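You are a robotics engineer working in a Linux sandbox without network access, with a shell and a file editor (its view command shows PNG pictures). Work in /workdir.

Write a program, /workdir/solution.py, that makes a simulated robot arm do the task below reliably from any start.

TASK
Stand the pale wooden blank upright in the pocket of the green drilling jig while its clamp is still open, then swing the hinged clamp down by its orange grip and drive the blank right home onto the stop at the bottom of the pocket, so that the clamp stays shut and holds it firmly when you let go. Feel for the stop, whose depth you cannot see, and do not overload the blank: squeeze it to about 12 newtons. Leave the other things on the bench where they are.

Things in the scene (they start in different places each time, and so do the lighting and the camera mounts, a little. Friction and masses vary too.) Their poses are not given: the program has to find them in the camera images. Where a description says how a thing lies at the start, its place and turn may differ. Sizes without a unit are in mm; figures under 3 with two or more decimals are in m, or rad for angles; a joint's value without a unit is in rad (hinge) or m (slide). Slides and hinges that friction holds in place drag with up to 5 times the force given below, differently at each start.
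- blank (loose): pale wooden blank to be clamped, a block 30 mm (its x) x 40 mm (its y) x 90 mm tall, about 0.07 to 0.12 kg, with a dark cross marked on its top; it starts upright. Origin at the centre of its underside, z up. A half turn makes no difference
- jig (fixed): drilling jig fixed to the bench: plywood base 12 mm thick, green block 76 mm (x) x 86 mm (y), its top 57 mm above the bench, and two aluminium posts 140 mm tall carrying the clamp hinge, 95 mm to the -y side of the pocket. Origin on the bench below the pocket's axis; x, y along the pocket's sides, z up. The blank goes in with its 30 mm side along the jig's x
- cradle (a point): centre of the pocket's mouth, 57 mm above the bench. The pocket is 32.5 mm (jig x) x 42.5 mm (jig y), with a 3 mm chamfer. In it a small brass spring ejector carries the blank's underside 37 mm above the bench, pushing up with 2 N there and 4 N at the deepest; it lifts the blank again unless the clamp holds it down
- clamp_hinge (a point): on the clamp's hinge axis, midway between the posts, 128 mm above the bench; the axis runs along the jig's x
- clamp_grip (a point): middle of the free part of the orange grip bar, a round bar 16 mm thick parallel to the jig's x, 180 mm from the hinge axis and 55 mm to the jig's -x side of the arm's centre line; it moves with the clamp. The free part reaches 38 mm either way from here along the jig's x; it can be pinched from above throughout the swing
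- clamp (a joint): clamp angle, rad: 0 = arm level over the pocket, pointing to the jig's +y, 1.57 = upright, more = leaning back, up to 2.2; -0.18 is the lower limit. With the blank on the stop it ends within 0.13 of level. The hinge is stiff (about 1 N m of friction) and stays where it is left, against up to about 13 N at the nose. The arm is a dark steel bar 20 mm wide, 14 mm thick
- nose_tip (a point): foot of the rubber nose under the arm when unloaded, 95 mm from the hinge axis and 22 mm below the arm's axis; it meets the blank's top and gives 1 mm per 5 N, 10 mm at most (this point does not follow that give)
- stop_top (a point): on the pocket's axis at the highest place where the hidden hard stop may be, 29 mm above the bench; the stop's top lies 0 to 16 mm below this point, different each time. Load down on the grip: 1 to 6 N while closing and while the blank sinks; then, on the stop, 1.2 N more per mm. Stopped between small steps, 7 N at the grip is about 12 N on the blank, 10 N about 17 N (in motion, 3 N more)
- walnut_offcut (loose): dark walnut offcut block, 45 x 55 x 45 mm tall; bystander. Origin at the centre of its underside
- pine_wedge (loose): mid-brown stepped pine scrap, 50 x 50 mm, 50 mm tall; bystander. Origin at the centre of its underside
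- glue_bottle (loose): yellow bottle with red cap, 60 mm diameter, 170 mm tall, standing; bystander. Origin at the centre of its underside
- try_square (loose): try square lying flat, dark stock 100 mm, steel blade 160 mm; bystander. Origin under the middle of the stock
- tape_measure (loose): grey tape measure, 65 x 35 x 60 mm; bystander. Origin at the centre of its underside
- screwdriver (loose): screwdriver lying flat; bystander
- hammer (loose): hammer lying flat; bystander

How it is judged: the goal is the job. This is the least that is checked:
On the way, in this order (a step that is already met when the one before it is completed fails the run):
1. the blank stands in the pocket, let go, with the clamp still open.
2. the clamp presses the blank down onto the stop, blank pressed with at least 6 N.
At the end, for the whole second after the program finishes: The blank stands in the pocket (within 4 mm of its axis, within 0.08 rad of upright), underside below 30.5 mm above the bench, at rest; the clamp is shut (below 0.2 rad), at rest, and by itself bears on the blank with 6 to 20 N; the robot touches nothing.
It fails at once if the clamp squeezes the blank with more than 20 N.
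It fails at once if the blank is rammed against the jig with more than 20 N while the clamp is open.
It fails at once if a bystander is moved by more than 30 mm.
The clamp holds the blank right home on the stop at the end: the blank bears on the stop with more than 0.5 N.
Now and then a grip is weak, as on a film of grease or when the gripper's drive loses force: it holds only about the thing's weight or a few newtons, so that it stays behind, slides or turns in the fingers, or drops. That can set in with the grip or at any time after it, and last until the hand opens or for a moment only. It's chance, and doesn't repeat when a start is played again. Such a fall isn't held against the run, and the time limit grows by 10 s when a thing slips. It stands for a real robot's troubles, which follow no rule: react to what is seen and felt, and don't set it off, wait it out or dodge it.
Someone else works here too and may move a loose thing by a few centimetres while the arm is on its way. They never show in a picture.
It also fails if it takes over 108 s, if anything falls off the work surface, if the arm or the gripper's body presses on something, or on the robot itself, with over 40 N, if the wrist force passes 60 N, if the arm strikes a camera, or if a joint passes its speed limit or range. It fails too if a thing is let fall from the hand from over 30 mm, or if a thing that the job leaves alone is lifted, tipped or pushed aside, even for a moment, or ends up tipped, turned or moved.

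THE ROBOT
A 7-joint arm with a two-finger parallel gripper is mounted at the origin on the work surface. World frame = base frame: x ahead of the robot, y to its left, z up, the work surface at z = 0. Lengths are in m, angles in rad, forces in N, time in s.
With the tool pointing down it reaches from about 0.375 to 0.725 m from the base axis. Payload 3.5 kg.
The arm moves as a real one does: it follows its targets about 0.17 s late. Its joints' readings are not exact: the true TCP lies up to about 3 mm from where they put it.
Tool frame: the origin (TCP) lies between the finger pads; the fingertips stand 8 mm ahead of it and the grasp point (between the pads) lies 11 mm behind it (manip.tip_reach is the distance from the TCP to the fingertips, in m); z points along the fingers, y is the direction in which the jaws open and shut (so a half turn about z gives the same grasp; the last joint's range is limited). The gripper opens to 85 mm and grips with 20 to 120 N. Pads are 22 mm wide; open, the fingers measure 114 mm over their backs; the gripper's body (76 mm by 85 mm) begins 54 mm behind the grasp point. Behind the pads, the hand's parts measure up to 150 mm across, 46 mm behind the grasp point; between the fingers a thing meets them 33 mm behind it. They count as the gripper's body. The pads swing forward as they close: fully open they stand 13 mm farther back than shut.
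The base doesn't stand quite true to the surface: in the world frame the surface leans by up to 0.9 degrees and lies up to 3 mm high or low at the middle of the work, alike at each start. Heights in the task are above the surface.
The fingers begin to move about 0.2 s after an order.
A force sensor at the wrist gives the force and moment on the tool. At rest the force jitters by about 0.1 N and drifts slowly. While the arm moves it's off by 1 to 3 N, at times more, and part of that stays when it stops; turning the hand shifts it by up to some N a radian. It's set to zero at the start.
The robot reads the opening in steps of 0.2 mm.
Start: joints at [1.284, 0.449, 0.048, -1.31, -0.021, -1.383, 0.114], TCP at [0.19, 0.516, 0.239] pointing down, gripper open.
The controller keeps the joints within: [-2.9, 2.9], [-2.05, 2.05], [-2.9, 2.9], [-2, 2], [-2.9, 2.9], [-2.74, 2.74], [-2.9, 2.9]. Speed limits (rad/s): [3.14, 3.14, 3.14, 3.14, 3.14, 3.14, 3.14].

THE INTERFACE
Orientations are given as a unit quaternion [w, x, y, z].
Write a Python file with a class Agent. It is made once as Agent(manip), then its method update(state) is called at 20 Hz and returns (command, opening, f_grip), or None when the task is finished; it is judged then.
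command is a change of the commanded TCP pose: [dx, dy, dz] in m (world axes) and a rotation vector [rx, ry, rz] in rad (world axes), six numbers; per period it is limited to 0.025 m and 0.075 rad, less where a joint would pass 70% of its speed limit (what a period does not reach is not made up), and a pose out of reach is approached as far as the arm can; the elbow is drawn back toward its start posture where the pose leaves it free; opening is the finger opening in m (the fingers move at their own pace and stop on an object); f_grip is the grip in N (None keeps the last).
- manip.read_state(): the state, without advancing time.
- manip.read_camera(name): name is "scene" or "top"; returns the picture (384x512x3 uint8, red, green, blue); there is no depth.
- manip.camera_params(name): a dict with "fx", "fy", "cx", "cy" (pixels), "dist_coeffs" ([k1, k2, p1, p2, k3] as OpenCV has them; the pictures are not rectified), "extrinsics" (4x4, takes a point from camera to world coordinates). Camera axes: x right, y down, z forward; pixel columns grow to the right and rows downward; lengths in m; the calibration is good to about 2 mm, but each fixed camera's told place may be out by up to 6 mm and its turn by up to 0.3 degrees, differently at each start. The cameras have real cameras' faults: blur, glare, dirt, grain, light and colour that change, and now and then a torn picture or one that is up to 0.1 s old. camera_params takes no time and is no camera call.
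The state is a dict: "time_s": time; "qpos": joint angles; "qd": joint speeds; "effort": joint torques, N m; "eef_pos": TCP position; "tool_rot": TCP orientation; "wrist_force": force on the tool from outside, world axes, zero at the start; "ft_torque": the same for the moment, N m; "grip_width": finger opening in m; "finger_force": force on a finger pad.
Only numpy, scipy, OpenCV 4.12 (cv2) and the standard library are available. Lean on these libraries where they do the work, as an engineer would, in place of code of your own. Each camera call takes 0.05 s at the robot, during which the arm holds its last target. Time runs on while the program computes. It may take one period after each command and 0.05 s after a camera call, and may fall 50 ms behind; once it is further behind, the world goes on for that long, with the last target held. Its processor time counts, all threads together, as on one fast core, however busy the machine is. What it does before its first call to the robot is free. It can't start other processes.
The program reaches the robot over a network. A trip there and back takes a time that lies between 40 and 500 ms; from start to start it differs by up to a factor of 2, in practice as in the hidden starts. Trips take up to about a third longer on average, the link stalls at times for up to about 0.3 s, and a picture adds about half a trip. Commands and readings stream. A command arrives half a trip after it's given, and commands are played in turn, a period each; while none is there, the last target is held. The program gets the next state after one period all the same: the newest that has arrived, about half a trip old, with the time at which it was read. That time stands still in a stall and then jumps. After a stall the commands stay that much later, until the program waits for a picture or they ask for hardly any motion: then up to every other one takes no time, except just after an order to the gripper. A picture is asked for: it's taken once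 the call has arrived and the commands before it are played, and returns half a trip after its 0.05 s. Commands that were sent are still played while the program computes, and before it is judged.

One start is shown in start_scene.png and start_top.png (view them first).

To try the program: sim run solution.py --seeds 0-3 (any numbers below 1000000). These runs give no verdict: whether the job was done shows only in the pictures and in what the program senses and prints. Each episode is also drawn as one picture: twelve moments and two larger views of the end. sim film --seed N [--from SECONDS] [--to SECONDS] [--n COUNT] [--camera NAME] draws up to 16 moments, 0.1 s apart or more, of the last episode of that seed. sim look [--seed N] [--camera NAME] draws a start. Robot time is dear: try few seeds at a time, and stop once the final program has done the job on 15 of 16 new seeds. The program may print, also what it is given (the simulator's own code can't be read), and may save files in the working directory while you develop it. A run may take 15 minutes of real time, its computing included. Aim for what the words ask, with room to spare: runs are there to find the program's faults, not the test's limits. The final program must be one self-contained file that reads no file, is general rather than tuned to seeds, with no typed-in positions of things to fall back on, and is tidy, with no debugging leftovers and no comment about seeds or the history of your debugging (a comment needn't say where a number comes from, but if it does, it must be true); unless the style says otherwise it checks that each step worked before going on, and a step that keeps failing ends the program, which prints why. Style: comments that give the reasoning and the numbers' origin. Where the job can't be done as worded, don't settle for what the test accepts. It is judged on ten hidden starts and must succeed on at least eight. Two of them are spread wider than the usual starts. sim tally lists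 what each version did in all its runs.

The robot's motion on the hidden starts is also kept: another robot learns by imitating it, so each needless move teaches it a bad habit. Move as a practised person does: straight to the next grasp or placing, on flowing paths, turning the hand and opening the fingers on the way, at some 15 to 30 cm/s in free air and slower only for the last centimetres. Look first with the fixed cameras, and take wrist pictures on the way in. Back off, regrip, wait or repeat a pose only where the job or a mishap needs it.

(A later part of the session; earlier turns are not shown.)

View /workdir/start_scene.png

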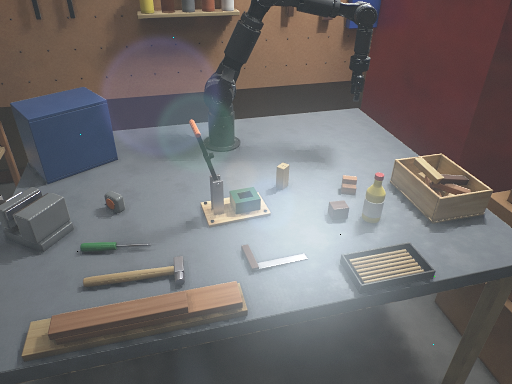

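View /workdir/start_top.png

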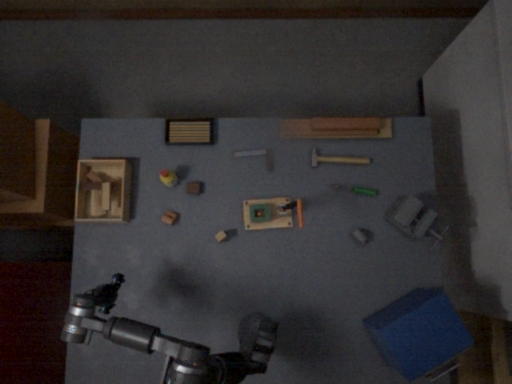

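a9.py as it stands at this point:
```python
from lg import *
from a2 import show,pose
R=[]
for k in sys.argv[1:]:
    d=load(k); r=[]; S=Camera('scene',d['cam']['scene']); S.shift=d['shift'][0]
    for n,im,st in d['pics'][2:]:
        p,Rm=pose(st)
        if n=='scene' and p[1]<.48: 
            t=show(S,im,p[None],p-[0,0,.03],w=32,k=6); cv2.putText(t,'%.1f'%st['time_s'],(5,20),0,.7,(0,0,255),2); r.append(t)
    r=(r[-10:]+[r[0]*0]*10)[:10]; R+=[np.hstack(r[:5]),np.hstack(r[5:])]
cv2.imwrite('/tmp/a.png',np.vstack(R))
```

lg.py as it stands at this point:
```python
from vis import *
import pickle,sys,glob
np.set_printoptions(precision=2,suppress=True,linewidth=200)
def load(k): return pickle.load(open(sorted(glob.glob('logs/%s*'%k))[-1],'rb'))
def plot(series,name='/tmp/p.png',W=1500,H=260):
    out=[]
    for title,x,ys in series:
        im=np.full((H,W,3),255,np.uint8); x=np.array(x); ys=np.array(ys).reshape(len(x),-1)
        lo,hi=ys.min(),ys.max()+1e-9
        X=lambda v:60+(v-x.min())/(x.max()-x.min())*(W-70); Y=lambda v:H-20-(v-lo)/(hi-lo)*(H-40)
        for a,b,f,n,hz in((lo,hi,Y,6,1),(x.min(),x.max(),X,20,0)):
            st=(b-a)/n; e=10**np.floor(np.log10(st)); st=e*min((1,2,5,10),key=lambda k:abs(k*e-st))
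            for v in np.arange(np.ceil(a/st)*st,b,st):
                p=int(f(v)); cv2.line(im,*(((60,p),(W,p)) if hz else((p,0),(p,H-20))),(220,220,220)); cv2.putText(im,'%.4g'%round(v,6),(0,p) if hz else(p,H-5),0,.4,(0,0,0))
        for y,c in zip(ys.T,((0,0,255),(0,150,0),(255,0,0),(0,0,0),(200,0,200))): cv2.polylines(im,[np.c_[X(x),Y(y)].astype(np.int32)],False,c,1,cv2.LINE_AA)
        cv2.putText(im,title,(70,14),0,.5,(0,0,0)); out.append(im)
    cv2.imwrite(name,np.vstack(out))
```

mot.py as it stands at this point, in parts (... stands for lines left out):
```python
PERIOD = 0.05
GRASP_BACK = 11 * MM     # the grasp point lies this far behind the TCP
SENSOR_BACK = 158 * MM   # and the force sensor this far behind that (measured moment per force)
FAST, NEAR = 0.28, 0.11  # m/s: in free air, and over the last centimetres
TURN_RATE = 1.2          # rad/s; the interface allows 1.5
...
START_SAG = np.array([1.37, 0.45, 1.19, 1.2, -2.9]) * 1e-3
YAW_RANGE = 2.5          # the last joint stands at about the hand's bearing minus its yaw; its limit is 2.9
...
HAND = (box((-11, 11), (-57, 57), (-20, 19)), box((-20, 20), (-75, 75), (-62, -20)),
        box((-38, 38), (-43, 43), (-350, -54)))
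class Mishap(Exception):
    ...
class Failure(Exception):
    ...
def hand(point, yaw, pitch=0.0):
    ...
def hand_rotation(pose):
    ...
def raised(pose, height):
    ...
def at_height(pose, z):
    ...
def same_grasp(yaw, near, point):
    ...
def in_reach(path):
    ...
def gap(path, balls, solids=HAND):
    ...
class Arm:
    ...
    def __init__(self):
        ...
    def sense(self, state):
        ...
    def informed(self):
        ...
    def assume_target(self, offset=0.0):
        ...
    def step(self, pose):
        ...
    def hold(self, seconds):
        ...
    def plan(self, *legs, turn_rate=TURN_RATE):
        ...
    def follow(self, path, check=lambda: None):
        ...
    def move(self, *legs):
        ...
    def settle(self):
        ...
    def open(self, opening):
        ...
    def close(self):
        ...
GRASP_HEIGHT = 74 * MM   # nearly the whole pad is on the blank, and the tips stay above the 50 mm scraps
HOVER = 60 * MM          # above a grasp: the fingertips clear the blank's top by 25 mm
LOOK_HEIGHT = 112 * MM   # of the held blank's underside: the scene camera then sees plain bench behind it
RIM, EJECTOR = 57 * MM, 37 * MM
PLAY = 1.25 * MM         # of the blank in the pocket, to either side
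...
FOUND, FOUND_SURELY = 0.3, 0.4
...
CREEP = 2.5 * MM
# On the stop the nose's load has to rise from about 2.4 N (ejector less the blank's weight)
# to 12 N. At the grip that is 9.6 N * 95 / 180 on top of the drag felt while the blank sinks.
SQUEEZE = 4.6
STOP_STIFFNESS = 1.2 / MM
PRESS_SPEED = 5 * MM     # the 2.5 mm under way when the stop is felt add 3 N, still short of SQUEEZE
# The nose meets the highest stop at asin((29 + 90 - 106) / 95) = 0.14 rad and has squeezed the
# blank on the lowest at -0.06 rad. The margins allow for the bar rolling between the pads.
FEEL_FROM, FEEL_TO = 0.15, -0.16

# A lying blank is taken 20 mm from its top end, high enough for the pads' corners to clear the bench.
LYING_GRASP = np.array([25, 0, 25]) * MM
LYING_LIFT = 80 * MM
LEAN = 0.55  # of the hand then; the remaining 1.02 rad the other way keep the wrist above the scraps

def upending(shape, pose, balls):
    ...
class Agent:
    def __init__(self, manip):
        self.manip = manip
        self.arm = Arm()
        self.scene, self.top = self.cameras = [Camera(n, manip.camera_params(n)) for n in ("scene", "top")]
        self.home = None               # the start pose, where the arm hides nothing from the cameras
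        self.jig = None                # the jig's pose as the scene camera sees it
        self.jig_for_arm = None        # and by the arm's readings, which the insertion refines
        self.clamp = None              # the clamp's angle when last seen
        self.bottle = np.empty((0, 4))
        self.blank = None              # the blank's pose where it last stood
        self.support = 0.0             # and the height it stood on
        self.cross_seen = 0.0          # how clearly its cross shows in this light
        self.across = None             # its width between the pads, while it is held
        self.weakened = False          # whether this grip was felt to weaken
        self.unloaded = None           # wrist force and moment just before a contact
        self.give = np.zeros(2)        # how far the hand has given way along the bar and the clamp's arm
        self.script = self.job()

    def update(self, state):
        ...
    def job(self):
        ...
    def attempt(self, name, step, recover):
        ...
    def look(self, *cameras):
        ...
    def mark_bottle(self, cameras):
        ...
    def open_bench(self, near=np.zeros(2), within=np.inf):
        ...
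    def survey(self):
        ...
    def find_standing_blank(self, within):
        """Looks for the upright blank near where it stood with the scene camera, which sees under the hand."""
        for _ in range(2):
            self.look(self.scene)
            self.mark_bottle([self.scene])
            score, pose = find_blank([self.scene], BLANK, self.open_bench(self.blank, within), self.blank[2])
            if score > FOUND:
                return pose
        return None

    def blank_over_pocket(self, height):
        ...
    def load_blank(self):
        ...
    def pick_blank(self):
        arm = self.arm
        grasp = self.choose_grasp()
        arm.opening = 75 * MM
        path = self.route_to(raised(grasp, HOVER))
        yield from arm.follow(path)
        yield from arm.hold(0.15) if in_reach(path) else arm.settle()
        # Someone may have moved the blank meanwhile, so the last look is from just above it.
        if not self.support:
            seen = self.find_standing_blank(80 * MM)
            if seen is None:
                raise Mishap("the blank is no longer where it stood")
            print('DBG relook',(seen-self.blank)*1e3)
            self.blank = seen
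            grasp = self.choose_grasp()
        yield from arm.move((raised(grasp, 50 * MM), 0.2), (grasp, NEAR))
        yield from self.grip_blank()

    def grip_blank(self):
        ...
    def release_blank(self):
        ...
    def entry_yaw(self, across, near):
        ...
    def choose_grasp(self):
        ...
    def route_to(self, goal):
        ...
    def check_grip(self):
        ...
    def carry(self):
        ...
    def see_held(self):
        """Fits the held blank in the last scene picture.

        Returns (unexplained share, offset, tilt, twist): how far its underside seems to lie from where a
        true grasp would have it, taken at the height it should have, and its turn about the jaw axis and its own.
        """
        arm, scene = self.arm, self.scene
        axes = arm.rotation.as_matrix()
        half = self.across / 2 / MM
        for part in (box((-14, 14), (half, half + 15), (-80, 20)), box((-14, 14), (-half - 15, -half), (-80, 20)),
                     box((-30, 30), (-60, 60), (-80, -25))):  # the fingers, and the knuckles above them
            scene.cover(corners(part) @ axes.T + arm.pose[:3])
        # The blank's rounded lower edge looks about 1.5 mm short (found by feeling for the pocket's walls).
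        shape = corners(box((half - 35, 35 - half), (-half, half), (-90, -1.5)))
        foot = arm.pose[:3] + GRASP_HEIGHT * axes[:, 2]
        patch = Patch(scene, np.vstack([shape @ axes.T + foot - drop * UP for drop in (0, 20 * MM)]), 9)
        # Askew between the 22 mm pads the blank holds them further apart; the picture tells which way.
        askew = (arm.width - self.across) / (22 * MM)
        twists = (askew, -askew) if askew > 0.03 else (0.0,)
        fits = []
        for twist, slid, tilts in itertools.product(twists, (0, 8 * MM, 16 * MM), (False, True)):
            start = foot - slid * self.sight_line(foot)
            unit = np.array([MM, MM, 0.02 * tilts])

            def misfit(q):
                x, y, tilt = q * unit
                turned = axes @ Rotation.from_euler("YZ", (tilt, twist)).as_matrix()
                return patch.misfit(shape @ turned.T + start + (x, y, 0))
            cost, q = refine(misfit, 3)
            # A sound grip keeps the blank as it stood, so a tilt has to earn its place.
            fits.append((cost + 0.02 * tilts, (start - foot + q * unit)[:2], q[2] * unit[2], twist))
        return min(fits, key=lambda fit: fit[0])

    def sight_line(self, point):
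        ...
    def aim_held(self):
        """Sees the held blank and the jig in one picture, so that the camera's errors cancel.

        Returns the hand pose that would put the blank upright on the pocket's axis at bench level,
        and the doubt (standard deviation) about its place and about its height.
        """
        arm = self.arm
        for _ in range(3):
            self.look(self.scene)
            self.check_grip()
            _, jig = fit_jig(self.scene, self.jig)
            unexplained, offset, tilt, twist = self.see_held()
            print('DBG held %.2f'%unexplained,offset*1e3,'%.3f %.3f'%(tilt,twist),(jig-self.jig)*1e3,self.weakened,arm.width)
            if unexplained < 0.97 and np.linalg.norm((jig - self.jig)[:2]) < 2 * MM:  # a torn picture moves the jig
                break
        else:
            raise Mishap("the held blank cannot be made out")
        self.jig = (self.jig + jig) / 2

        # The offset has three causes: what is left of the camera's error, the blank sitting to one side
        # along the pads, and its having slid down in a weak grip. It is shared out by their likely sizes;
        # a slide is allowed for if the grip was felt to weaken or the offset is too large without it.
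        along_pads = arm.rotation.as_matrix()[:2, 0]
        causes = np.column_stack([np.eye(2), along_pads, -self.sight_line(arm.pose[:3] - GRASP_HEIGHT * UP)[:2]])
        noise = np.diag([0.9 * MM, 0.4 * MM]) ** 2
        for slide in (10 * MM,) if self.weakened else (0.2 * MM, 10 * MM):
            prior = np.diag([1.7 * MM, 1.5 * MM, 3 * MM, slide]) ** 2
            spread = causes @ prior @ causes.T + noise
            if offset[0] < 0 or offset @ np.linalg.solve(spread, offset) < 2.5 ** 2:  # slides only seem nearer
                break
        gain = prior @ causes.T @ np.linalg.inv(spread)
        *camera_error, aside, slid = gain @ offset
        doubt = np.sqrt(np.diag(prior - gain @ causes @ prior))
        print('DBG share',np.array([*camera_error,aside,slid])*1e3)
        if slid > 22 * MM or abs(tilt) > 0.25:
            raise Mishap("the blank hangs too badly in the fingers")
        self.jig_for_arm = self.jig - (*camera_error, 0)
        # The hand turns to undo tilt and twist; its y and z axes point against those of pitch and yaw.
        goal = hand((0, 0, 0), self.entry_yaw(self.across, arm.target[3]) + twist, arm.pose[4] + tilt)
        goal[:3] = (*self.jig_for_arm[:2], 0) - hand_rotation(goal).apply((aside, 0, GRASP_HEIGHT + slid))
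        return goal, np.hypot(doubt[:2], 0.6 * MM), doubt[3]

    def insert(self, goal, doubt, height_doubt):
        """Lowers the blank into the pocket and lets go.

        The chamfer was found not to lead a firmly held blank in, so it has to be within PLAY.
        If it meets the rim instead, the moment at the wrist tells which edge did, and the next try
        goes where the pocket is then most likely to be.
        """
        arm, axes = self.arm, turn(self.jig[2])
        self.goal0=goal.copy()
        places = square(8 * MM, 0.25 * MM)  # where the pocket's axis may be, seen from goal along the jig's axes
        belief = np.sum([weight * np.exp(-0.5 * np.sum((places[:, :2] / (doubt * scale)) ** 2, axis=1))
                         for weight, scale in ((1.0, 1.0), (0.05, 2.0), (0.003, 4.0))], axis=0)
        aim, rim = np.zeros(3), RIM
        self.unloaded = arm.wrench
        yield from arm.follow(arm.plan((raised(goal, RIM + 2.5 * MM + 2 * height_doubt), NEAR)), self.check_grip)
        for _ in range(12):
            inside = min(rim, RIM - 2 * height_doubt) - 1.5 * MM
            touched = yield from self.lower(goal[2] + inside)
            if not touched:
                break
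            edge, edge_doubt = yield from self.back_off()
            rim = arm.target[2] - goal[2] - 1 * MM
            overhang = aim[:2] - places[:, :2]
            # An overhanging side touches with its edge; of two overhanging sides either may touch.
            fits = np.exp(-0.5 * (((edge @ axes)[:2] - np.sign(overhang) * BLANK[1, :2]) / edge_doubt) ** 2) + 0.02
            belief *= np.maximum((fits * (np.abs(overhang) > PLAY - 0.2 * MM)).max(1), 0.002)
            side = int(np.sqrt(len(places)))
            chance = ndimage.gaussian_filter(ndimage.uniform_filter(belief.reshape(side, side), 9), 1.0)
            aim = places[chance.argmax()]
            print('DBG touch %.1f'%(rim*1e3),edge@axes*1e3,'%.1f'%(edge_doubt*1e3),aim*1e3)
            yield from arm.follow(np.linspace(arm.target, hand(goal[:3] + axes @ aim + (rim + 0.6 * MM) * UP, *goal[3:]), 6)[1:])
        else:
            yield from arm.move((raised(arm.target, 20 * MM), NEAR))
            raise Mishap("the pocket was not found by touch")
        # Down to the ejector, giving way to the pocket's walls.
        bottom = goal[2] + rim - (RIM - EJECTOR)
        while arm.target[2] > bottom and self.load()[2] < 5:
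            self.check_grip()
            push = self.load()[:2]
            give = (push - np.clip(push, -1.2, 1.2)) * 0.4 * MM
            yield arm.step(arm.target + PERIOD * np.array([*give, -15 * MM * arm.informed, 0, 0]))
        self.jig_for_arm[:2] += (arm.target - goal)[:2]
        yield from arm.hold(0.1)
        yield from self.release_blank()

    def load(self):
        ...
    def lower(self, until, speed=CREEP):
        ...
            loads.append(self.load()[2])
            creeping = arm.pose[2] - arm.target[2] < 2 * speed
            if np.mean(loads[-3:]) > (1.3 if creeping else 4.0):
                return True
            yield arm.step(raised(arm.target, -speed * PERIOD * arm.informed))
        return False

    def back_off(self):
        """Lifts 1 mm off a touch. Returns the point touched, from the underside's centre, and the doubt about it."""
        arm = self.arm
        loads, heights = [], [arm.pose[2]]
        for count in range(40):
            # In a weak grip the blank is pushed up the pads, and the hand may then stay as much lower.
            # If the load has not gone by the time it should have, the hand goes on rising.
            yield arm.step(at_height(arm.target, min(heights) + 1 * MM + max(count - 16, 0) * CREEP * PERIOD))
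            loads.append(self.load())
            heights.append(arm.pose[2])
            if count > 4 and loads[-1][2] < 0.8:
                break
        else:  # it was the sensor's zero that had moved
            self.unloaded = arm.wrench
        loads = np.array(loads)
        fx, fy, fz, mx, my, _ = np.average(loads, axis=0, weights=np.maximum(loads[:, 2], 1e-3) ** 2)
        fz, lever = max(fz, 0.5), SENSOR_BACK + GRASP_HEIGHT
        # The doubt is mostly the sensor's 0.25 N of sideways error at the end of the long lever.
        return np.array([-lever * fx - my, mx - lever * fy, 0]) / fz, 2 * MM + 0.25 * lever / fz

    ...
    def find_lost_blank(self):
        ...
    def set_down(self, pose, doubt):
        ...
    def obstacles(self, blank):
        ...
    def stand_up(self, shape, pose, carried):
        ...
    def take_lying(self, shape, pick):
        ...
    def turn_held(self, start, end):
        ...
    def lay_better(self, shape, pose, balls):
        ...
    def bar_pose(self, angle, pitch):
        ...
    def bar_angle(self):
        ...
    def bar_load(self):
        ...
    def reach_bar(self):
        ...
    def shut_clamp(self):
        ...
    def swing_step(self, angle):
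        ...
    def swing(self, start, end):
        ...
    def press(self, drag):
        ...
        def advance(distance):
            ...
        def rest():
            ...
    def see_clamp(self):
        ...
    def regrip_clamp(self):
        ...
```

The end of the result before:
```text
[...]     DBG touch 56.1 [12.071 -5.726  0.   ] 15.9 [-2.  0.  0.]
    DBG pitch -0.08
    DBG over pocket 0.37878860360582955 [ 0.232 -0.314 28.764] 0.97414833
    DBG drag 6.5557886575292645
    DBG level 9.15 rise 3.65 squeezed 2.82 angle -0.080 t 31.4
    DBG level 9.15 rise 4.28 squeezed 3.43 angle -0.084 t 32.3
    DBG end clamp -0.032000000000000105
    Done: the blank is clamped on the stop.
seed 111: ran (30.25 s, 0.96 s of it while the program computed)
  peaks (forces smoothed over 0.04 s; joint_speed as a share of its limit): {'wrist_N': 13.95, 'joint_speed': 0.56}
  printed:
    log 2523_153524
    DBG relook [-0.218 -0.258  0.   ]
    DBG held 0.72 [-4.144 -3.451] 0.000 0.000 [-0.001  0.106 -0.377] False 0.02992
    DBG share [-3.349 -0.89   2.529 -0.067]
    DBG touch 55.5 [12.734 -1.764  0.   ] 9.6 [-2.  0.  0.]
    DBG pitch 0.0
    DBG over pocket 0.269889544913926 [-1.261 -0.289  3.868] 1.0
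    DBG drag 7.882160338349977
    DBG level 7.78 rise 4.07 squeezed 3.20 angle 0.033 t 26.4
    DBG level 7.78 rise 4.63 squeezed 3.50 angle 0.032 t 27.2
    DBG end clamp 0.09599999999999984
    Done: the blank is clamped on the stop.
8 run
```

```bash
cd /workdir; sim film --seed 8 --from 8 --to 15.5 --n 12; python3 a9.py 32714 1652; python3 - <<'E'
from lg import *
for l in load(32714)['log'][::2]:
    if 8.5<l['t']<15.5: print('%.2f'%l['t'],(l['pose']-[0,0,.074,0,0])*1e3,l['force'],l['torque'],'%.1f %.1f'%(l['w']*1e3,l['st']['finger_force']))
E
ls -t pics | head -1
```

View /tmp/a.png

```text
picture: /workdir/pics/part_2_8.png
8.59 [652.21  32.34 111.44 166.59   3.18] [-0.52  0.8  -0.84] [-0.06  0.01 -0.01] 39.8 25.5
8.68 [652.68  30.87 111.67 170.17   2.3 ] [-0.15  1.52 -0.94] [-0.03 -0.   -0.02] 39.8 25.5
8.78 [652.92  30.93 111.81 172.31   1.79] [-0.64  1.66 -1.06] [-0.    0.01 -0.03] 39.8 25.5
8.88 [653.1   31.5  111.95 174.1    1.36] [-0.2   1.77 -1.16] [-0.01  0.01 -0.02] 39.8 25.5
8.99 [653.26  32.95 112.17 176.63   0.81] [ 0.03  1.25 -1.  ] [-0.01 -0.   -0.02] 39.8 25.5
9.09 [653.47  33.3  112.34 176.86   0.25] [-0.43  1.2  -0.53] [-0.    0.01 -0.01] 39.8 25.5
9.18 [653.67  32.16 112.55 175.05  -0.15] [-0.64  1.21 -1.13] [-0.01  0.01 -0.01] 39.8 25.5
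9.29 [654.08  31.44 112.78 173.74  -1.28] [-0.41  1.48 -0.89] [-0.02  0.   -0.01] 39.8 25.5
9.64 [653.72  30.73 112.17 172.56  -0.31] [-0.75  1.59 -1.15] [-0.01  0.   -0.02] 39.8 25.5
9.82 [653.66  30.73 112.09 172.61  -0.19] [-0.5   1.47 -1.  ] [-0.    0.01 -0.02] 39.8 25.5
9.91 [653.65  30.71 112.03 172.53  -0.18] [-0.75  1.49 -0.91] [-0.01  0.   -0.02] 39.8 25.5
10.03 [653.75  30.75 111.25 172.55  -0.85] [-0.6   1.44 -0.97] [-0.01  0.02 -0.02] 39.8 25.5
10.12 [654.06  30.8  109.69 172.57  -2.78] [-0.83  1.78 -0.83] [-0.01  0.02 -0.01] 39.8 25.5
10.22 [654.59  30.91 104.81 172.61  -4.22] [-0.46  1.33 -0.61] [-0.01  0.   -0.02] 39.8 25.5
10.29 [654.83  31.12  97.97 172.69  -3.28] [-0.55  2.57  0.73] [-0.    0.01 -0.03] 39.8 25.5
10.42 [655.31  31.5   84.47 172.95  -1.45] [-0.31  2.85 -1.44] [-0.01  0.01 -0.02] 39.8 25.5
10.52 [655.68  31.73  74.47 173.02  -0.48] [-0.68  1.68 -1.42] [-0.01  0.01 -0.01] 39.8 25.5
10.62 [655.99  31.87  67.02 173.06  -0.08] [-0.1   1.75 -0.86] [-0.    0.01 -0.03] 39.8 25.5
10.72 [656.22  31.83  62.63 172.97  -0.09] [-0.35  1.13 -1.29] [-0.01  0.01 -0.01] 39.8 25.5
10.80 [656.36  31.72  60.98 172.83  -0.28] [-0.42  1.52 -1.09] [-0.    0.   -0.03] 39.8 25.5
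10.93 [656.44  31.34  60.05 172.38  -0.52] [-0.75  1.28 -1.27] [-0.    0.   -0.01] 39.8 25.5
11.02 [656.46  31.05  59.71 171.99  -0.58] [-0.33  1.61 -0.91] [-0.02  0.01 -0.01] 39.8 25.5
11.02 [656.46  31.05  59.71 171.99  -0.58] [-0.33  1.61 -0.91] [-0.02  0.01 -0.01] 39.8 25.5
11.02 [656.46  31.05  59.71 171.99  -0.58] [-0.33  1.61 -0.91] [-0.02  0.01 -0.01] 39.8 25.5
11.32 [656.44  31.46  58.87 172.45  -0.42] [-0.44  1.59 -1.19] [-0.01  0.01 -0.02] 39.8 25.5
11.43 [656.44  31.5   58.76 172.51  -0.37] [-0.51  1.59 -1.18] [-0.01  0.01 -0.02] 39.8 25.5
11.52 [656.44  31.53  58.61 172.54  -0.39] [-0.4   1.45 -1.22] [ 0.    0.01 -0.01] 39.8 25.5
11.62 [656.42  31.55  58.44 172.56  -0.29] [-0.38  1.46 -1.23] [-0.   -0.   -0.02] 39.8 25.5
11.72 [656.43  31.55  58.31 172.53  -0.28] [-0.45  1.34 -1.16] [-0.01  0.   -0.02] 39.8 25.5
11.82 [656.42  31.56  58.11 172.55  -0.23] [-0.49  1.16 -1.12] [-0.01 -0.   -0.02] 39.8 25.5
11.93 [656.42  31.58  57.91 172.6   -0.28] [-0.5   1.27 -1.  ] [-0.    0.   -0.01] 39.8 25.5
12.00 [656.44  31.55  57.75 172.52  -0.33] [-0.49  1.33 -0.99] [-0.01  0.   -0.01] 39.8 25.5
12.12 [656.44  31.56  57.5  172.58  -0.4 ] [-0.79  1.24 -1.05] [-0.01 -0.   -0.01] 39.8 25.5
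12.22 [656.45  31.6   57.3  172.61  -0.5 ] [-0.42  1.41 -1.12] [-0.01  0.   -0.02] 39.8 25.5
12.32 [656.44  31.58  56.91 172.59  -0.49] [-0.56  1.65 -0.93] [ 0.    0.01 -0.02] 39.8 25.5
12.43 [656.41  31.58  56.35 172.6   -0.29] [-0.52  1.18 -0.98] [ 0.    0.   -0.01] 39.8 25.5
12.53 [656.42  31.57  56.   172.57  -0.32] [-0.49  1.18 -0.93] [-0.01  0.01 -0.01] 39.8 25.5
12.62 [656.42  31.59  55.73 172.61  -0.3 ] [-0.44  1.36 -0.9 ] [-0.02  0.01 -0.01] 39.8 25.5
12.72 [656.43  31.57  55.49 172.58  -0.34] [-0.29  1.18 -0.91] [-0.01  0.   -0.02] 39.8 25.5
12.82 [656.41  31.59  55.24 172.61  -0.28] [-0.37  1.25 -0.87] [-0.    0.01 -0.02] 39.8 25.5
12.93 [656.43  31.62  54.97 172.62  -0.34] [-0.29  1.43 -1.09] [-0.01  0.01 -0.02] 39.8 25.5
13.02 [656.45  31.59  54.89 172.62  -0.42] [-0.71  1.44  0.7 ] [ 0.01  0.08 -0.01] 39.8 25.7
13.12 [656.54  31.58  54.83 172.43  -0.74] [-1.26  1.67  3.05] [ 0.02  0.19 -0.02] 39.8 26.0
13.22 [656.67  31.52  54.75 172.52  -1.35] [-2.9   2.14  8.37] [ 0.07  0.45 -0.02] 39.8 26.6
13.32 [656.77  31.55  54.66 173.02  -1.98] [-5.67  2.95 17.32] [ 0.26  1.07 -0.  ] 39.8 27.6
13.41 [656.81  31.53  54.6  173.    -2.34] [-7.92  3.02 23.36] [0.38 1.52 0.  ] 39.8 28.3
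13.51 [656.83  31.55  54.53 173.1   -2.49] [-9.2   3.25 27.24] [0.44 1.85 0.01] 39.8 28.8
13.62 [658.13  31.79  53.09 172.99  -6.64] [0.14 1.43 0.44] [ 0.    0.01 -0.02] 43.3 0.0
13.72 [657.13  31.73  50.62 172.89  -2.83] [-1.15  1.44 -0.55] [-0.01  0.02 -0.01] 57.9 0.0
13.82 [656.45  31.54  50.39 172.57  -0.37] [-0.6   1.72 -0.04] [-0.01  0.01 -0.02] 64.9 0.0
13.90 [656.47  31.55  50.37 171.26  -0.41] [-0.24  1.75  0.06] [-0.01 -0.01 -0.02] 64.9 0.0
14.03 [655.78  31.57  50.39 171.52   2.11] [-0.23  1.99  0.07] [-0.02 -0.01 -0.02] 64.9 0.0
14.11 [654.67  31.56  54.4  171.66   6.93] [-1.67  2.19 -1.47] [-0.01  0.02 -0.01] 64.9 0.0
14.22 [655.47  31.21  70.48 172.11   3.56] [1.03 1.54 0.02] [ 0.   -0.   -0.02] 64.9 0.0
14.32 [655.84  29.76  92.05 172.32  -2.12] [1.52 2.19 0.06] [ 0.   -0.   -0.02] 64.9 0.0
14.42 [655.43  26.47 117.56 172.56 -10.1 ] [-0.18  2.04 -0.98] [ 0.01 -0.   -0.01] 64.9 0.0
14.52 [654.01  21.23 144.42 172.8  -19.75] [ 0.6   1.65 -0.33] [ 0.    0.01 -0.02] 64.9 0.0
14.62 [651.09  14.34 173.83 172.88 -28.85] [-0.1   1.12 -1.04] [-0.01  0.01 -0.02] 64.9 0.0
14.71 [649.42   9.04 196.48 172.9  -38.78] [-0.24  1.82 -0.99] [-0.    0.03 -0.01] 64.9 0.0
14.75 [648.58   6.47 207.78 173.05 -43.94] [-0.2   2.14 -1.3 ] [-0.    0.03 -0.02] 64.9 0.0
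14.93 [644.33  -8.43 249.7  174.15 -64.19] [-0.59  0.68  0.92] [-0.01  0.06 -0.02] 64.9 0.0
15.02 [641.61 -19.31 263.25 174.3  -70.43] [-0.83  1.42  1.57] [ 0.05  0.05 -0.01] 64.9 0.0
15.12 [637.48 -37.96 273.48 175.19 -75.51] [-0.01  2.32 -1.11] [ 0.02  0.05 -0.01] 64.9 0.0
15.22 [633.51 -59.83 278.02 175.41 -79.97] [ 0.2   1.69 -0.72] [-0.02  0.04 -0.01] 64.9 0.0
15.32 [628.46 -82.21 277.65 171.71 -79.5 ] [ 0.46  2.12 -0.85] [-0.02  0.05 -0.01] 64.9 0.0
15.42 [624.77 -99.04 273.59 165.68 -78.96] [-0.25  0.47 -0.  ] [-0.11  0.07 -0.02] 64.9 0.0
part_2_8.png
```

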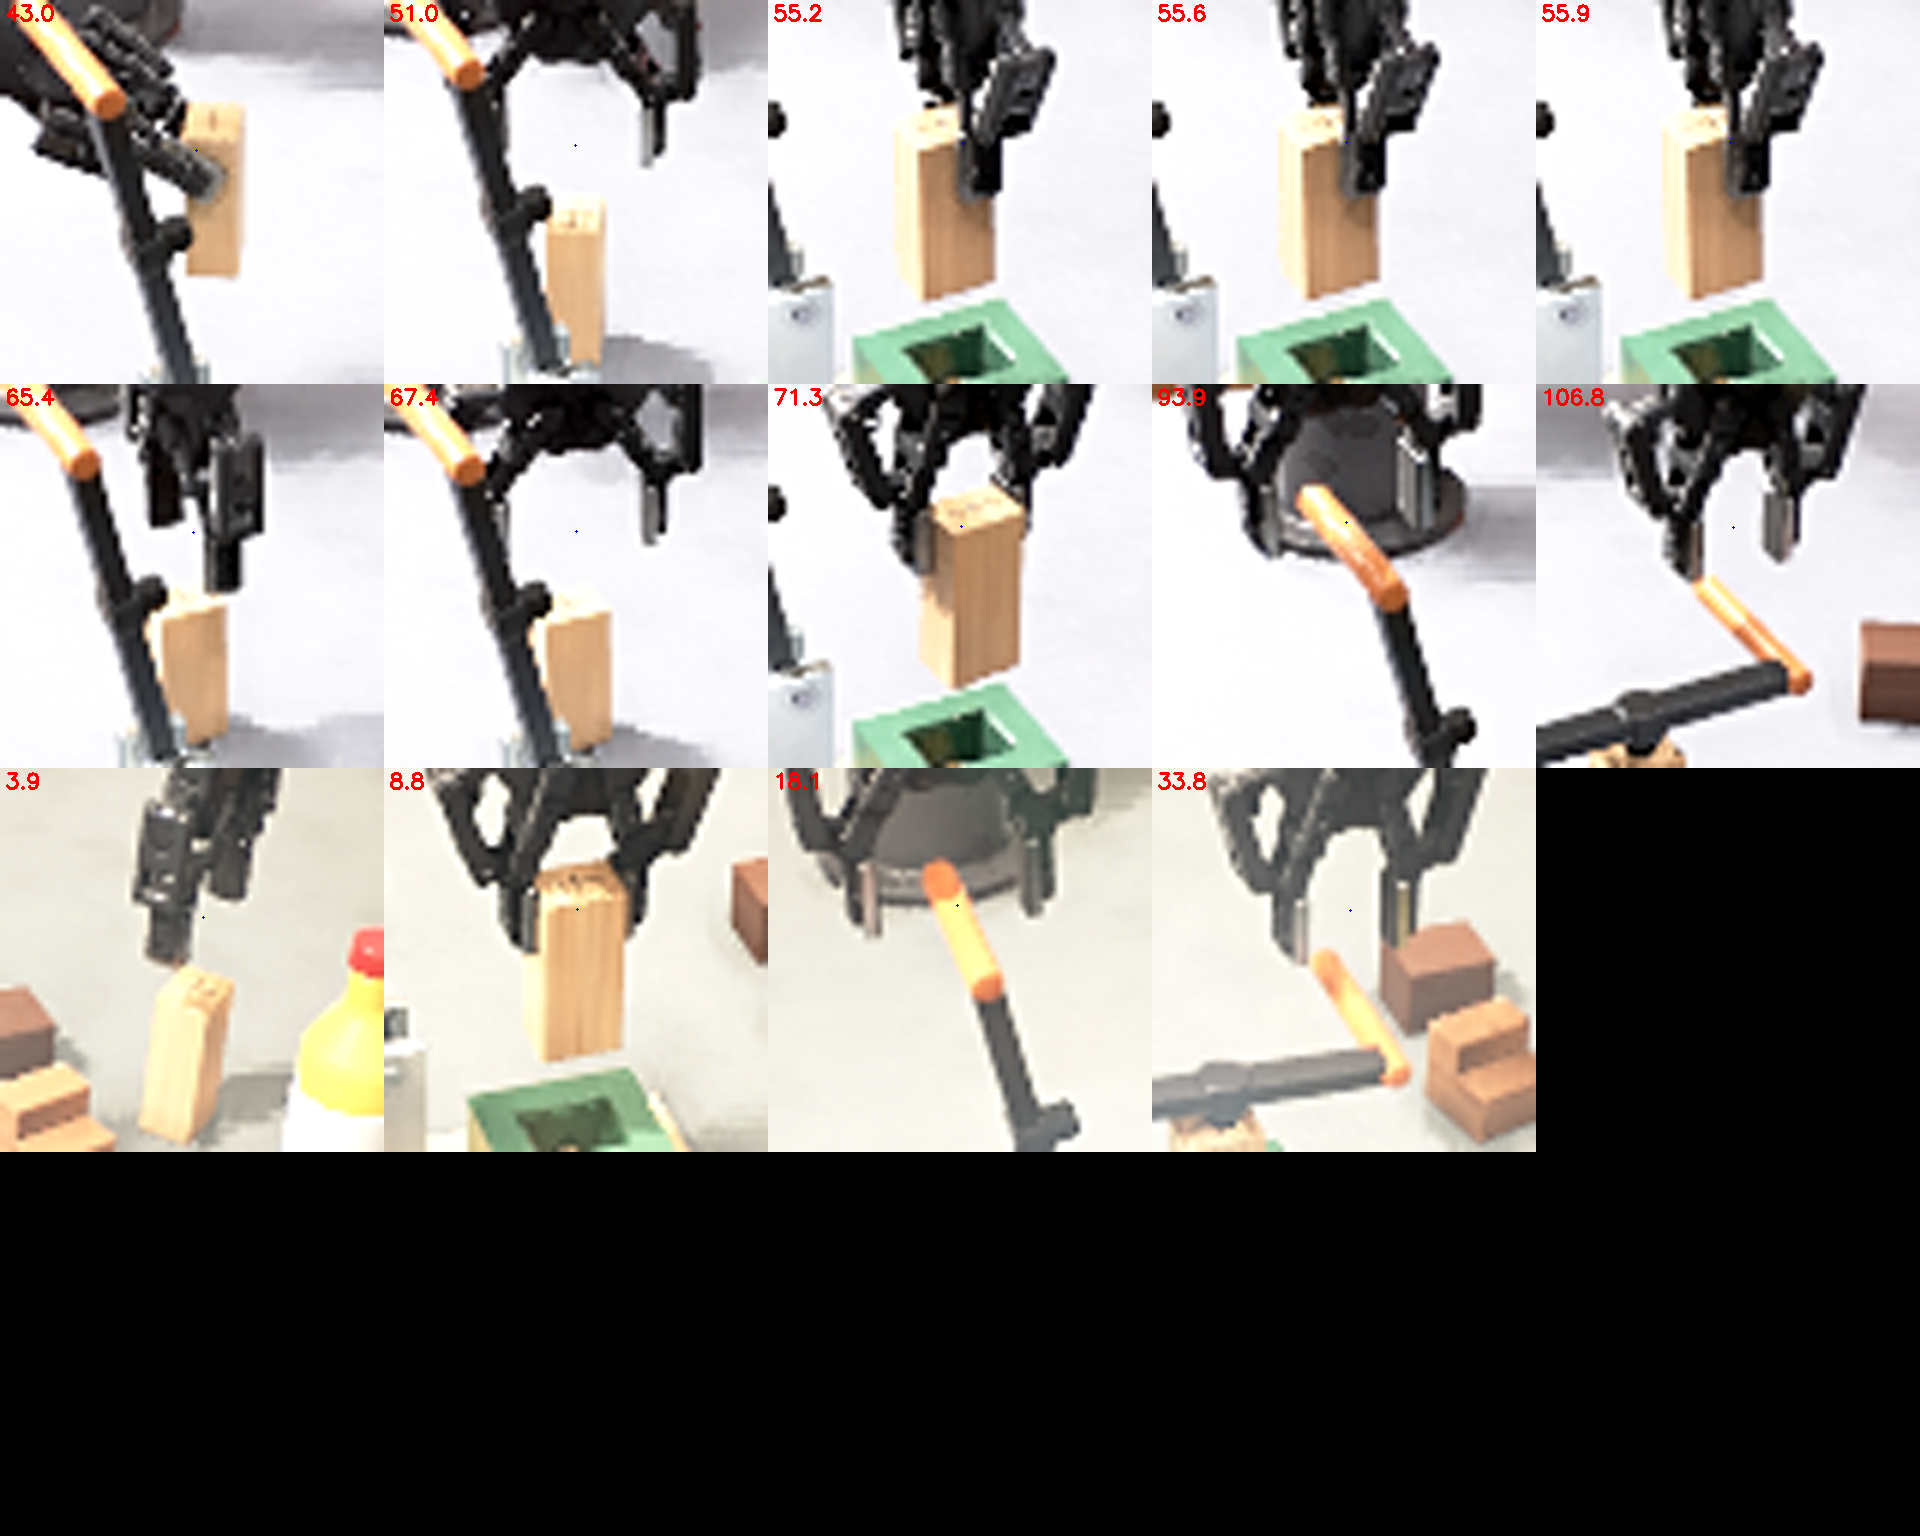

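```bash
cd /workdir; cat > a13.py <<'E'
from lg import *
import os
for f in sorted(glob.glob('logs/*'),key=os.path.getmtime)[int(sys.argv[1]):]:
    d=pickle.load(open(f,'rb')); v=d['vars']; L=d['log']; j=v['jig']
    ff=np.array([l['st']['finger_force'] for l in L]); P=np.array([l['pose'] for l in L]); F=np.array([l['force'] for l in L]);T=np.array([l['torque'] for l in L]); W=np.array([l['w'] for l in L])
    near=(np.hypot(*(P[:,:2]-j[:2]).T)<.02)&(ff>1)&(W>.025)
    if not near.any(): continue
    i0=np.flatnonzero(near&(P[:,2]<.14))[0]; g=np.flatnonzero((ff[:i0]>1)&(P[:i0,2]<.078)); g=g[np.r_[0,np.flatnonzero(np.diff(g)>1)+1][-1]]
    f0=np.median(F[i0-25:i0-10],0); t0=np.median(T[i0-25:i0-10],0); m=near&(np.arange(len(L))>i0)&(P[:,2]>.119); m[np.flatnonzero(~near&(np.arange(len(L))>i0))[0] if (~near[i0:]).any() else len(L):]=0
    lab,n=ndimage.label(m&(F[:,2]-f0[2]>1.5)); end=np.flatnonzero(m)[-1]
    o=[]
    for k in range(1,n+1):
        ix=np.flatnonzero(lab==k); a=ix[0]; b=ix[F[ix,2].argmax()]
        if len(ix)>2:o.append(np.r_[((P[a,:3]-P[end,:3])@turn(j[2]))[:2]*1e3,(P[a,2]-P[g+1,2])*1e3,F[b,2]-f0[2]])
    print(f[5:10],'%.0f'%(W[i0]*1e3),'grasp',P[g+1,:3]*1e3,'jig',j[:2]*1e3,'pinch %.0f'%ff[g+3:i0].min(),*o[:3])
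E
python3 a13.py 0
```

```text
5638_ 30 grasp [388.38 465.3   74.6 ] jig [543.09  70.55] pinch 25 [-0.35 -0.09 56.88 34.05]
5637_ 30 grasp [436.2  142.05  75.32] jig [636.23  -0.83] pinch 25
7461_ 30 grasp [523.96 438.13  74.58] jig [604.78 -56.98] pinch 15 [-0.75  0.31 56.86 38.92]
7463_ 30 grasp [393.87 462.77  74.67] jig [547.18  69.76] pinch 6 [-1.11  3.11 61.63 23.55] [ 0.81  3.17 61.57  9.55] [ 2.34  1.21 61.44  9.52]
7459_ 30 grasp [440.82 140.22  75.3 ] jig [639.84  -1.73] pinch 13 [ 2.01  1.21 56.44 22.96]
7467_ 30 grasp [464.77 317.78  75.16] jig [ 621.38 -127.83] pinch 24 [ 0.42  1.3  56.89 10.33] [ 0.48  1.77 56.86 11.19] [-0.86  0.49 56.85  9.  ]
8525_ 30 grasp [349.65 339.88  74.98] jig [ 512.98 -119.65] pinch 14 [-0.92  0.6  57.31 43.03]
8636_ 30 grasp [495.37 330.81  73.7 ] jig [ 416.29 -142.22] pinch 23 [ 4.25  1.33 57.22 11.55] [ 5.83  1.31 57.21 11.5 ] [ 5.56  0.29 57.19  9.83]
12865 30 grasp [523.18 438.38  74.66] jig [603.94 -56.82] pinch 24
12870 30 grasp [494.23 331.07  73.7 ] jig [ 415.18 -142.15] pinch 24
12866 30 grasp [615.09 325.17  75.09] jig [630.03 -61.17] pinch 19
12868 30 grasp [463.81 318.24  75.23] jig [ 620.52 -127.83] pinch 24
16453 30 grasp [423.19 125.04  75.3 ] jig [ 511.95 -119.51] pinch 27
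16454 30 grasp [448.52 313.86  75.07] jig [546.18  69.92] pinch 24
20132 30 grasp [536.67 241.38  75.26] jig [ 499.66 -108.04] pinch 25 [-0.03 -3.79 57.1   9.4 ]
20129 30 grasp [571.93 159.97  75.11] jig [ 523.33 -119.16] pinch 23
20131 30 grasp [422.16 109.83  74.11] jig [ 504.51 -166.91] pinch 25
20130 30 grasp [574.84 191.83  73.85] jig [629.11  -2.7 ] pinch 26
24960 30 grasp [457.68 294.14  72.7 ] jig [ 451.01 -167.07] pinch 24
24962 30 grasp [550.84 161.33  73.55] jig [ 521.22 -180.4 ] pinch 24 [ 1.75 -0.17 57.16  9.42]
24963 30 grasp [371.11 259.93  74.04] jig [622.   -95.91] pinch 3 [-2.72 -0.1  57.95  6.21] [-2.61  1.89 57.95  6.59]
26319 30 grasp [554.93 271.36  74.17] jig [517.89 -74.78] pinch 11
26474 30 grasp [488.37 180.63  73.88] jig [647.44  65.26] pinch 27
26683 30 grasp [407.58 458.53  73.56] jig [595.77 -70.67] pinch 19 [ 1.72 -0.31 56.25  8.47]
26814 31 grasp [457.98 154.65  74.05] jig [ 604.78 -148.94] pinch 21
32713 30 grasp [488.38 180.42  73.94] jig [647.5   65.29] pinch 26
32712 30 grasp [410.36 475.93  73.75] jig [578.53  28.62] pinch 23 [ 0.63 -1.9  56.91  7.67]
32710 30 grasp [458.63 293.15  72.82] jig [ 450.97 -167.09] pinch 28 [ 1.79  0.45 56.93  8.52]
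1373_ 30 grasp [451.65 181.38  74.14] jig [474.15 -47.03] pinch 25
1376_ 30 grasp [573.56 310.19  74.22] jig [ 631.63 -102.2 ] pinch 26
1652_ 40 grasp [567.9  309.37  73.38] jig [690.94  29.61] pinch 25 [ 1.88 -0.03 56.91  5.5 ]
2523_ 30 grasp [421.29 228.98  73.01] jig [453.39 -32.52] pinch 24 [ 1.92 -0.15 56.74  9.6 ]
32714 40 grasp [627.33 355.    71.87] jig [653.57  30.84] pinch 26 [-0.37  0.09 57.02 29.43]
```

```bash
cd /workdir; python3 - <<'E'
def rep(a,b,n=1):
    global s
    assert s.count(a)==n,(a,s.count(a))
    s=s.replace(a,b)
def cut(a,b,new):
    global s
    i=s.index(a); j=s.index(b,i); s=s[:i]+new+s[j:]
s=open('mot.py').read()
rep("        self.weakened = False  ","        self.hang = GRASP_HEIGHT       # how far its underside was below the grasp point when gripped\n        self.weakened = False  ")
rep("(grasp, NEAR))\n        yield from self.grip_blank()\n","(grasp, NEAR))\n        yield from self.grip_blank()\n        self.hang = arm.pose[2] - self.support  # the fingers may close up to 2 mm from the planned height\n")
rep("foot = arm.pose[:3] + GRASP_HEIGHT * axes","foot = arm.pose[:3] + self.hang * axes")
rep("apply((aside, 0, GRASP_HEIGHT + slid))","apply((aside, 0, self.hang + slid))")
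cut("        fits = []\n        for twist, slid, tilts","            unit = np.array([MM, MM, 0.02 * tilts])",'''        starts = [foot + aside * axes[:, 0] - slid * self.sight_line(foot)
                  for aside, slid, _ in grid(np.arange(-12, 13, 3) * MM, np.arange(0, 21, 3) * MM)]
        start = min(starts, key=lambda start: np.linalg.norm(patch.misfit(shape @ axes.T + start)))
        fits = []
        for twist, tilts in itertools.product(twists, (False, True)):
''')
cut("        for _ in range(12):\n            inside","            edge, edge_doubt",'''        for _ in range(12):
            touched = yield from self.lower(goal[2] + min(rim, RIM - 2 * height_doubt) - 2 * MM)
            if not touched:
                touched = yield from self.sink(goal[2] + rim - (RIM - EJECTOR))
            if not touched:
                break
''')
cut("        # Down to the ejector","        self.jig_for_arm[:2] +=","")
rep("    def back_off(self):",'''    def sink(self, bottom):
        """Gathers speed down the pocket, giving way to its walls. Returns whether the blank caught on the way."""
        arm = self.arm
        speed = CREEP
        while arm.target[2] > bottom:
            self.check_grip()
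            load = self.load()
            if load[2] > 4.0:  # more than the ejector gives at its top
                return arm.pose[2] > bottom + 10 * MM
            give = (load[:2] - np.clip(load[:2], -1.2, 1.2)) * 0.4 * MM
            speed = min(speed + 20 * MM * PERIOD, 20 * MM)
            yield arm.step(arm.target + PERIOD * np.array([*give, -speed * arm.informed, 0, 0]))
        return False

    def back_off(self):''')
rep("            self.mark_bottle([self.scene])\n","""            self.mark_bottle([self.scene])
            clamp_arm = np.array([grip_point(self.clamp, side, radius) for side in (-0.01, 0.01) for radius in (0, 0.18)])
            for part in (corners(POSTS), np.vstack([clamp_arm + (0, y, 0) for y in (-0.01, 0.01)])):
                self.scene.cover(place(part, self.jig))
""")
rep("FEEL_FROM, FEEL_TO = 0.15","FEEL_FROM, FEEL_TO = 0.19")
rep("unexplained < 0.97 and","unexplained < 1.0 and")
open('mot.py','w').write(s)
E
cat > slip.py <<'E'

_A2=Agent
class Agent(_A2):
    _n=0; _done=False
    def update(s,st):
        r=super().update(st)
        a=s.arm
        if r is not None and s.mark=='swing' and not s._done and (s._n or s.bar_angle()<(1.3,.06,.8)[int(s._id[-2:])%3]):
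            s._n+=1
            if s._n<12: return r[0],min(max(r[1],.026),.085),20.
            s._done=True; print('forced slip',a.time)
        return r
E
cat vis.py mot.py wrap.py > dev.py; sim run dev.py --seeds 8,110,111,102,112 | grep -v "gaps\|drawn"; cat vis.py mot.py wrap.py slip.py > dev.py; sim run dev.py --seeds 1,2,3 | grep -v "gaps\|drawn";  python3 a13.py -8
```

```text
seed 8: ran (37.78 s, 1.23 s of it while the program computed)
  peaks (forces smoothed over 0.04 s; joint_speed as a share of its limit): {'wrist_N': 12.76, 'joint_speed': 0.38}; upsets: ['blank was moved 16 mm at 3.3 s']
  printed:
    log 8621_155702
    DBG relook [ 8.131 13.619  0.   ]
    DBG held 0.68 [-0.998 -1.437] 0.000 0.000 [-0.033  0.047 -1.344] False 0.039776
    DBG share [-0.048 -1.184 -0.961  0.008]
    DBG touch 59.1 [10.472  3.046  0.   ] 8.4 [-2.  0.  0.]
    DBG pitch -0.08
    DBG over pocket 0.27892570584308785 [-0.278 -0.904  5.127] 1.0
    DBG drag 7.172286034022244
    DBG level 7.89 rise 3.82 squeezed 2.92 angle -0.028 t 34.1
    DBG level 7.89 rise 4.56 squeezed 3.38 angle -0.031 t 35.0
    DBG end clamp 0.035999999999999845
    Done: the blank is clamped on the stop.
seed 110: ran (35.34 s, 0.82 s of it while the program computed)
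  peaks (forces smoothed over 0.04 s; joint_speed as a share of its limit): {'wrist_N': 13.47, 'joint_speed': 0.16}
  printed:
    log 8625_152020
    DBG relook [-0.131 -0.169  0.   ]
    DBG held 0.74 [ 0.765 -1.738] 0.000 0.000 [0.078 0.036 1.071] False 0.039776
    DBG share [ 0.172 -1.617  0.526  0.015]
    DBG pitch -0.08
    DBG over pocket 0.3857685625363566 [ 1.799 -0.24  23.06 ] 0.9766024
    DBG drag 6.837489006008383
    DBG level 9.15 rise 4.05 squeezed 3.04 angle -0.080 t 30.8
    DBG level 9.15 rise 4.04 squeezed 3.36 angle -0.081 t 31.6
    DBG level 9.15 rise 4.55 squeezed 3.64 angle -0.083 t 32.5
    DBG end clamp -0.03600000000000011
    Done: the blank is clamped on the stop.
seed 111: ran (29.32 s, 1.02 s of it while the program computed)
  peaks (forces smoothed over 0.04 s; joint_speed as a share of its limit): {'wrist_N': 13.64, 'joint_speed': 0.53}
  printed:
    log 8629_153524
    DBG relook [-0.234 -0.235  0.   ]
    DBG held 0.72 [-2.579 -3.916] 0.000 0.000 [-0.001  0.106 -0.377] False 0.02992
    DBG share [-2.191 -0.913  2.964 -0.042]
    DBG pitch 0.0
    DBG over pocket 0.2739644217396328 [-0.489 -0.217 -2.359] 1.0
    DBG drag 7.1687563205473275
    DBG level 7.89 rise 4.74 squeezed 3.69 angle 0.030 t 26.4
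    DBG end clamp 0.09599999999999984
    Done: the blank is clamped on the stop.
seed 102: ran (30.32 s, 0.92 s of it while the program computed)
  peaks (forces smoothed over 0.04 s; joint_speed as a share of its limit): {'wrist_N': 16.83, 'joint_speed': 0.47}; upsets: ['blank was moved 26 mm at 2.6 s']
  printed:
    log 8626_155320
    DBG relook [-25.273   8.514   0.   ]
    DBG held 0.72 [-0.798  5.612] 0.000 0.000 [-0.127 -0.071  1.132] False 0.029744
    DBG share [-0.972  1.183  4.368 -0.024]
    DBG pitch 0.0
    DBG over pocket 0.2798089639779301 [-0.694 -0.716 11.025] 1.0
    DBG drag 6.8948464476577875
    DBG level 7.21 rise 3.76 squeezed 3.08 angle 0.052 t 26.5
    DBG level 7.21 rise 4.92 squeezed 3.67 angle 0.049 t 27.4
    DBG end clamp 0.1119999999999998
    Done: the blank is clamped on the stop.
seed 112: ran (41.48 s, 0.65 s of it while the program computed)
  peaks (forces smoothed over 0.04 s; joint_speed as a share of its limit): {'wrist_N': 12.71, 'joint_speed': 0.35}
  printed:
    log 9475_154302
    DBG relook [ 1.234 -0.506  0.   ]
    DBG held 0.56 [-0.207  0.741] 0.000 0.000 [0. 0. 0.] False 0.029744
    DBG share [-0.27   0.2    0.544 -0.006]
    DBG touch 59.7 [ -3.755 -24.611   0.   ] 8.9 [0. 2. 0.]
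    DBG touch 58.6 [26.48  26.575  0.   ] 19.9 [ 2.   -0.25  0.  ]
    DBG touch 58.7 [ 9.494 17.695  0.   ] 14.8 [-2.  2.  0.]
    DBG pitch 0.0
    DBG over pocket 0.17350261083866653 [-2.842  1.332  1.138] 1.0
    DBG drag 7.561744268470501
    DBG level 7.77 rise 4.05 squeezed 3.53 angle 0.049 t 37.4
    DBG level 7.77 rise 4.69 squeezed 3.86 angle 0.047 t 38.3
    DBG end clamp 0.1079999999999998
    Done: the blank is clamped on the stop.
5 run
seed 1: ran (48.13 s, 0.62 s of it while the program computed)
  peaks (forces smoothed over 0.04 s; joint_speed as a share of its limit): {'wrist_N': 12.81, 'joint_speed': 0.41}
  printed:
    log 12808_152650
    DBG relook [0.377 0.006 0.   ]
    DBG held 0.77 [-0.098 -1.997] 0.000 0.000 [ 0.28   0.422 -0.668] False 0.029744
    DBG share [-0.398 -0.486 -1.535 -0.004]
    DBG pitch -0.08
    DBG over pocket 0.24175450268066762 [ -0.389   0.192 -15.066] 1.0
    19.1 s, shutting the clamp: the grip bar is not between the pads
    DBG pitch 0.0
    forced slip 23.5083
    23.9 s, shutting the clamp: the grip bar is not between the pads
    DBG pitch 0.0
    DBG drag -7.4438340961610585
    DBG level -5.94 rise 12.21 squeezed 13.31 angle 0.198 t 29.8
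    DBG end clamp 0.19599999999999976
    31.3 s, shutting the clamp: the clamp is not seen to be shut
    DBG pitch 0.0
    DBG drag -7.947355767896271
    DBG level -6.45 rise 12.61 squeezed 13.78 angle 0.196 t 37.3
    DBG end clamp 0.19199999999999975
    38.9 s, shutting the clamp: the clamp is not seen to be shut
    DBG pitch 0.0
    DBG drag -8.052675596476572
    DBG level -6.55 rise 12.64 squeezed 13.54 angle 0.197 t 45.1
    DBG end clamp 0.19199999999999975
    46.7 s, shutting the clamp: the clamp is not seen to be shut
    Giving up: shutting the clamp keeps failing
seed 2: ran (39.93 s, 0.74 s of it while the program computed)
  peaks (forces smoothed over 0.04 s; joint_speed as a share of its limit): {'wrist_N': 12.57, 'joint_speed': 0.35}; upsets: ['blank was moved 19 mm at 2.9 s']
  printed:
    log 12810_154279
    DBG relook [16.624 -9.072  0.   ]
    DBG held 0.69 [-1.833 -1.171] 0.000 0.000 [ 0.213  0.289 -1.227] False 0.02992
    DBG share [-1.202 -0.067 -1.136 -0.022]
    DBG pitch 0.0
    DBG over pocket 0.3713020865218508 [  1.178   0.038 -39.507] 1.0
    DBG drag 6.467316005984335
    26.2 s, shutting the clamp: the grip bar is not between the pads
    DBG pitch 0.0
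    forced slip 30.5333
    31.0 s, shutting the clamp: the grip bar is not between the pads
    DBG pitch 0.0
    DBG drag -4.286788482348534
    DBG level -2.79 rise 10.15 squeezed 11.49 angle 0.195 t 36.9
    DBG end clamp 0.1799999999999998
    Done: the blank is clamped on the stop.
seed 3: ran (60.46 s, 0.64 s of it while the program computed)
  peaks (forces smoothed over 0.04 s; joint_speed as a share of its limit): {'wrist_N': 15.23, 'joint_speed': 0.49}; upsets: ['blank was moved 25 mm at 2.1 s']
  printed:
    log 12812_154201
    DBG relook [-12.487  21.252   0.   ]
    DBG held 0.77 [-1.083 -0.793] 0.000 0.000 [ 0.216  0.18  -2.059] False 0.029744
    DBG share [-0.854 -0.185 -0.6   -0.015]
    DBG pitch 0.0
    DBG over pocket 0.3946832983106129 [-1.052  0.067 35.422] 1.0
    DBG drag 7.00134711602223
    26.8 s, shutting the clamp: the grip bar is not between the pads
    DBG pitch 0.0
    forced slip 31.275
    DBG drag -8.80417206608216
    DBG level -7.30 rise 12.83 squeezed 11.74 angle 0.207 t 33.9
    DBG end clamp 0.1839999999999998
    35.5 s, shutting the clamp: the clamp is not seen to be shut
    DBG pitch 0.0
    DBG drag -8.448445017553919
    DBG level -6.95 rise 13.08 squeezed 14.74 angle 0.197 t 41.8
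    DBG end clamp 0.1999999999999998
    43.4 s, shutting the clamp: the clamp is not seen to be shut
    DBG pitch 0.0
    DBG drag -8.413401492822654
    DBG level -6.91 rise 13.64 squeezed 14.22 angle 0.198 t 49.6
    DBG end clamp 0.19599999999999979
    51.2 s, shutting the clamp: the clamp is not seen to be shut
    DBG pitch 0.0
    DBG drag -7.958365820494048
    DBG level -6.46 rise 12.65 squeezed 13.43 angle 0.196 t 57.4
    DBG end clamp 0.19599999999999979
    59.0 s, shutting the clamp: the clamp is not seen to be shut
    Giving up: shutting the clamp keeps failing
3 run
8629_ 30 grasp [421.27 229.    73.01] jig [453.39 -32.52] pinch 24
8626_ 30 grasp [458.35 293.7   72.89] jig [ 450.97 -167.09] pinch 27
8625_ 40 grasp [567.88 309.39  73.36] jig [690.94  29.61] pinch 25
8621_ 40 grasp [627.28 355.14  72.05] jig [653.63  30.77] pinch 26 [ 1.98 -0.14 56.81 10.11]
9475_ 30 grasp [652.46 182.18  73.55] jig [643.71  34.91] pinch 26 [ 1.89 -1.69 56.97  8.87] [ 2.01  0.22 56.95 10.01] [ 4.37 -1.93 57.   11.28]
12810 30 grasp [613.68 323.49  73.91] jig [630.14 -61.11] pinch 19
12808 30 grasp [438.03 140.52  74.12] jig [638.98  -1.34] pinch 25
12812 30 grasp [521.74 437.76  73.49] jig [603.91 -56.85] pinch 24
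```

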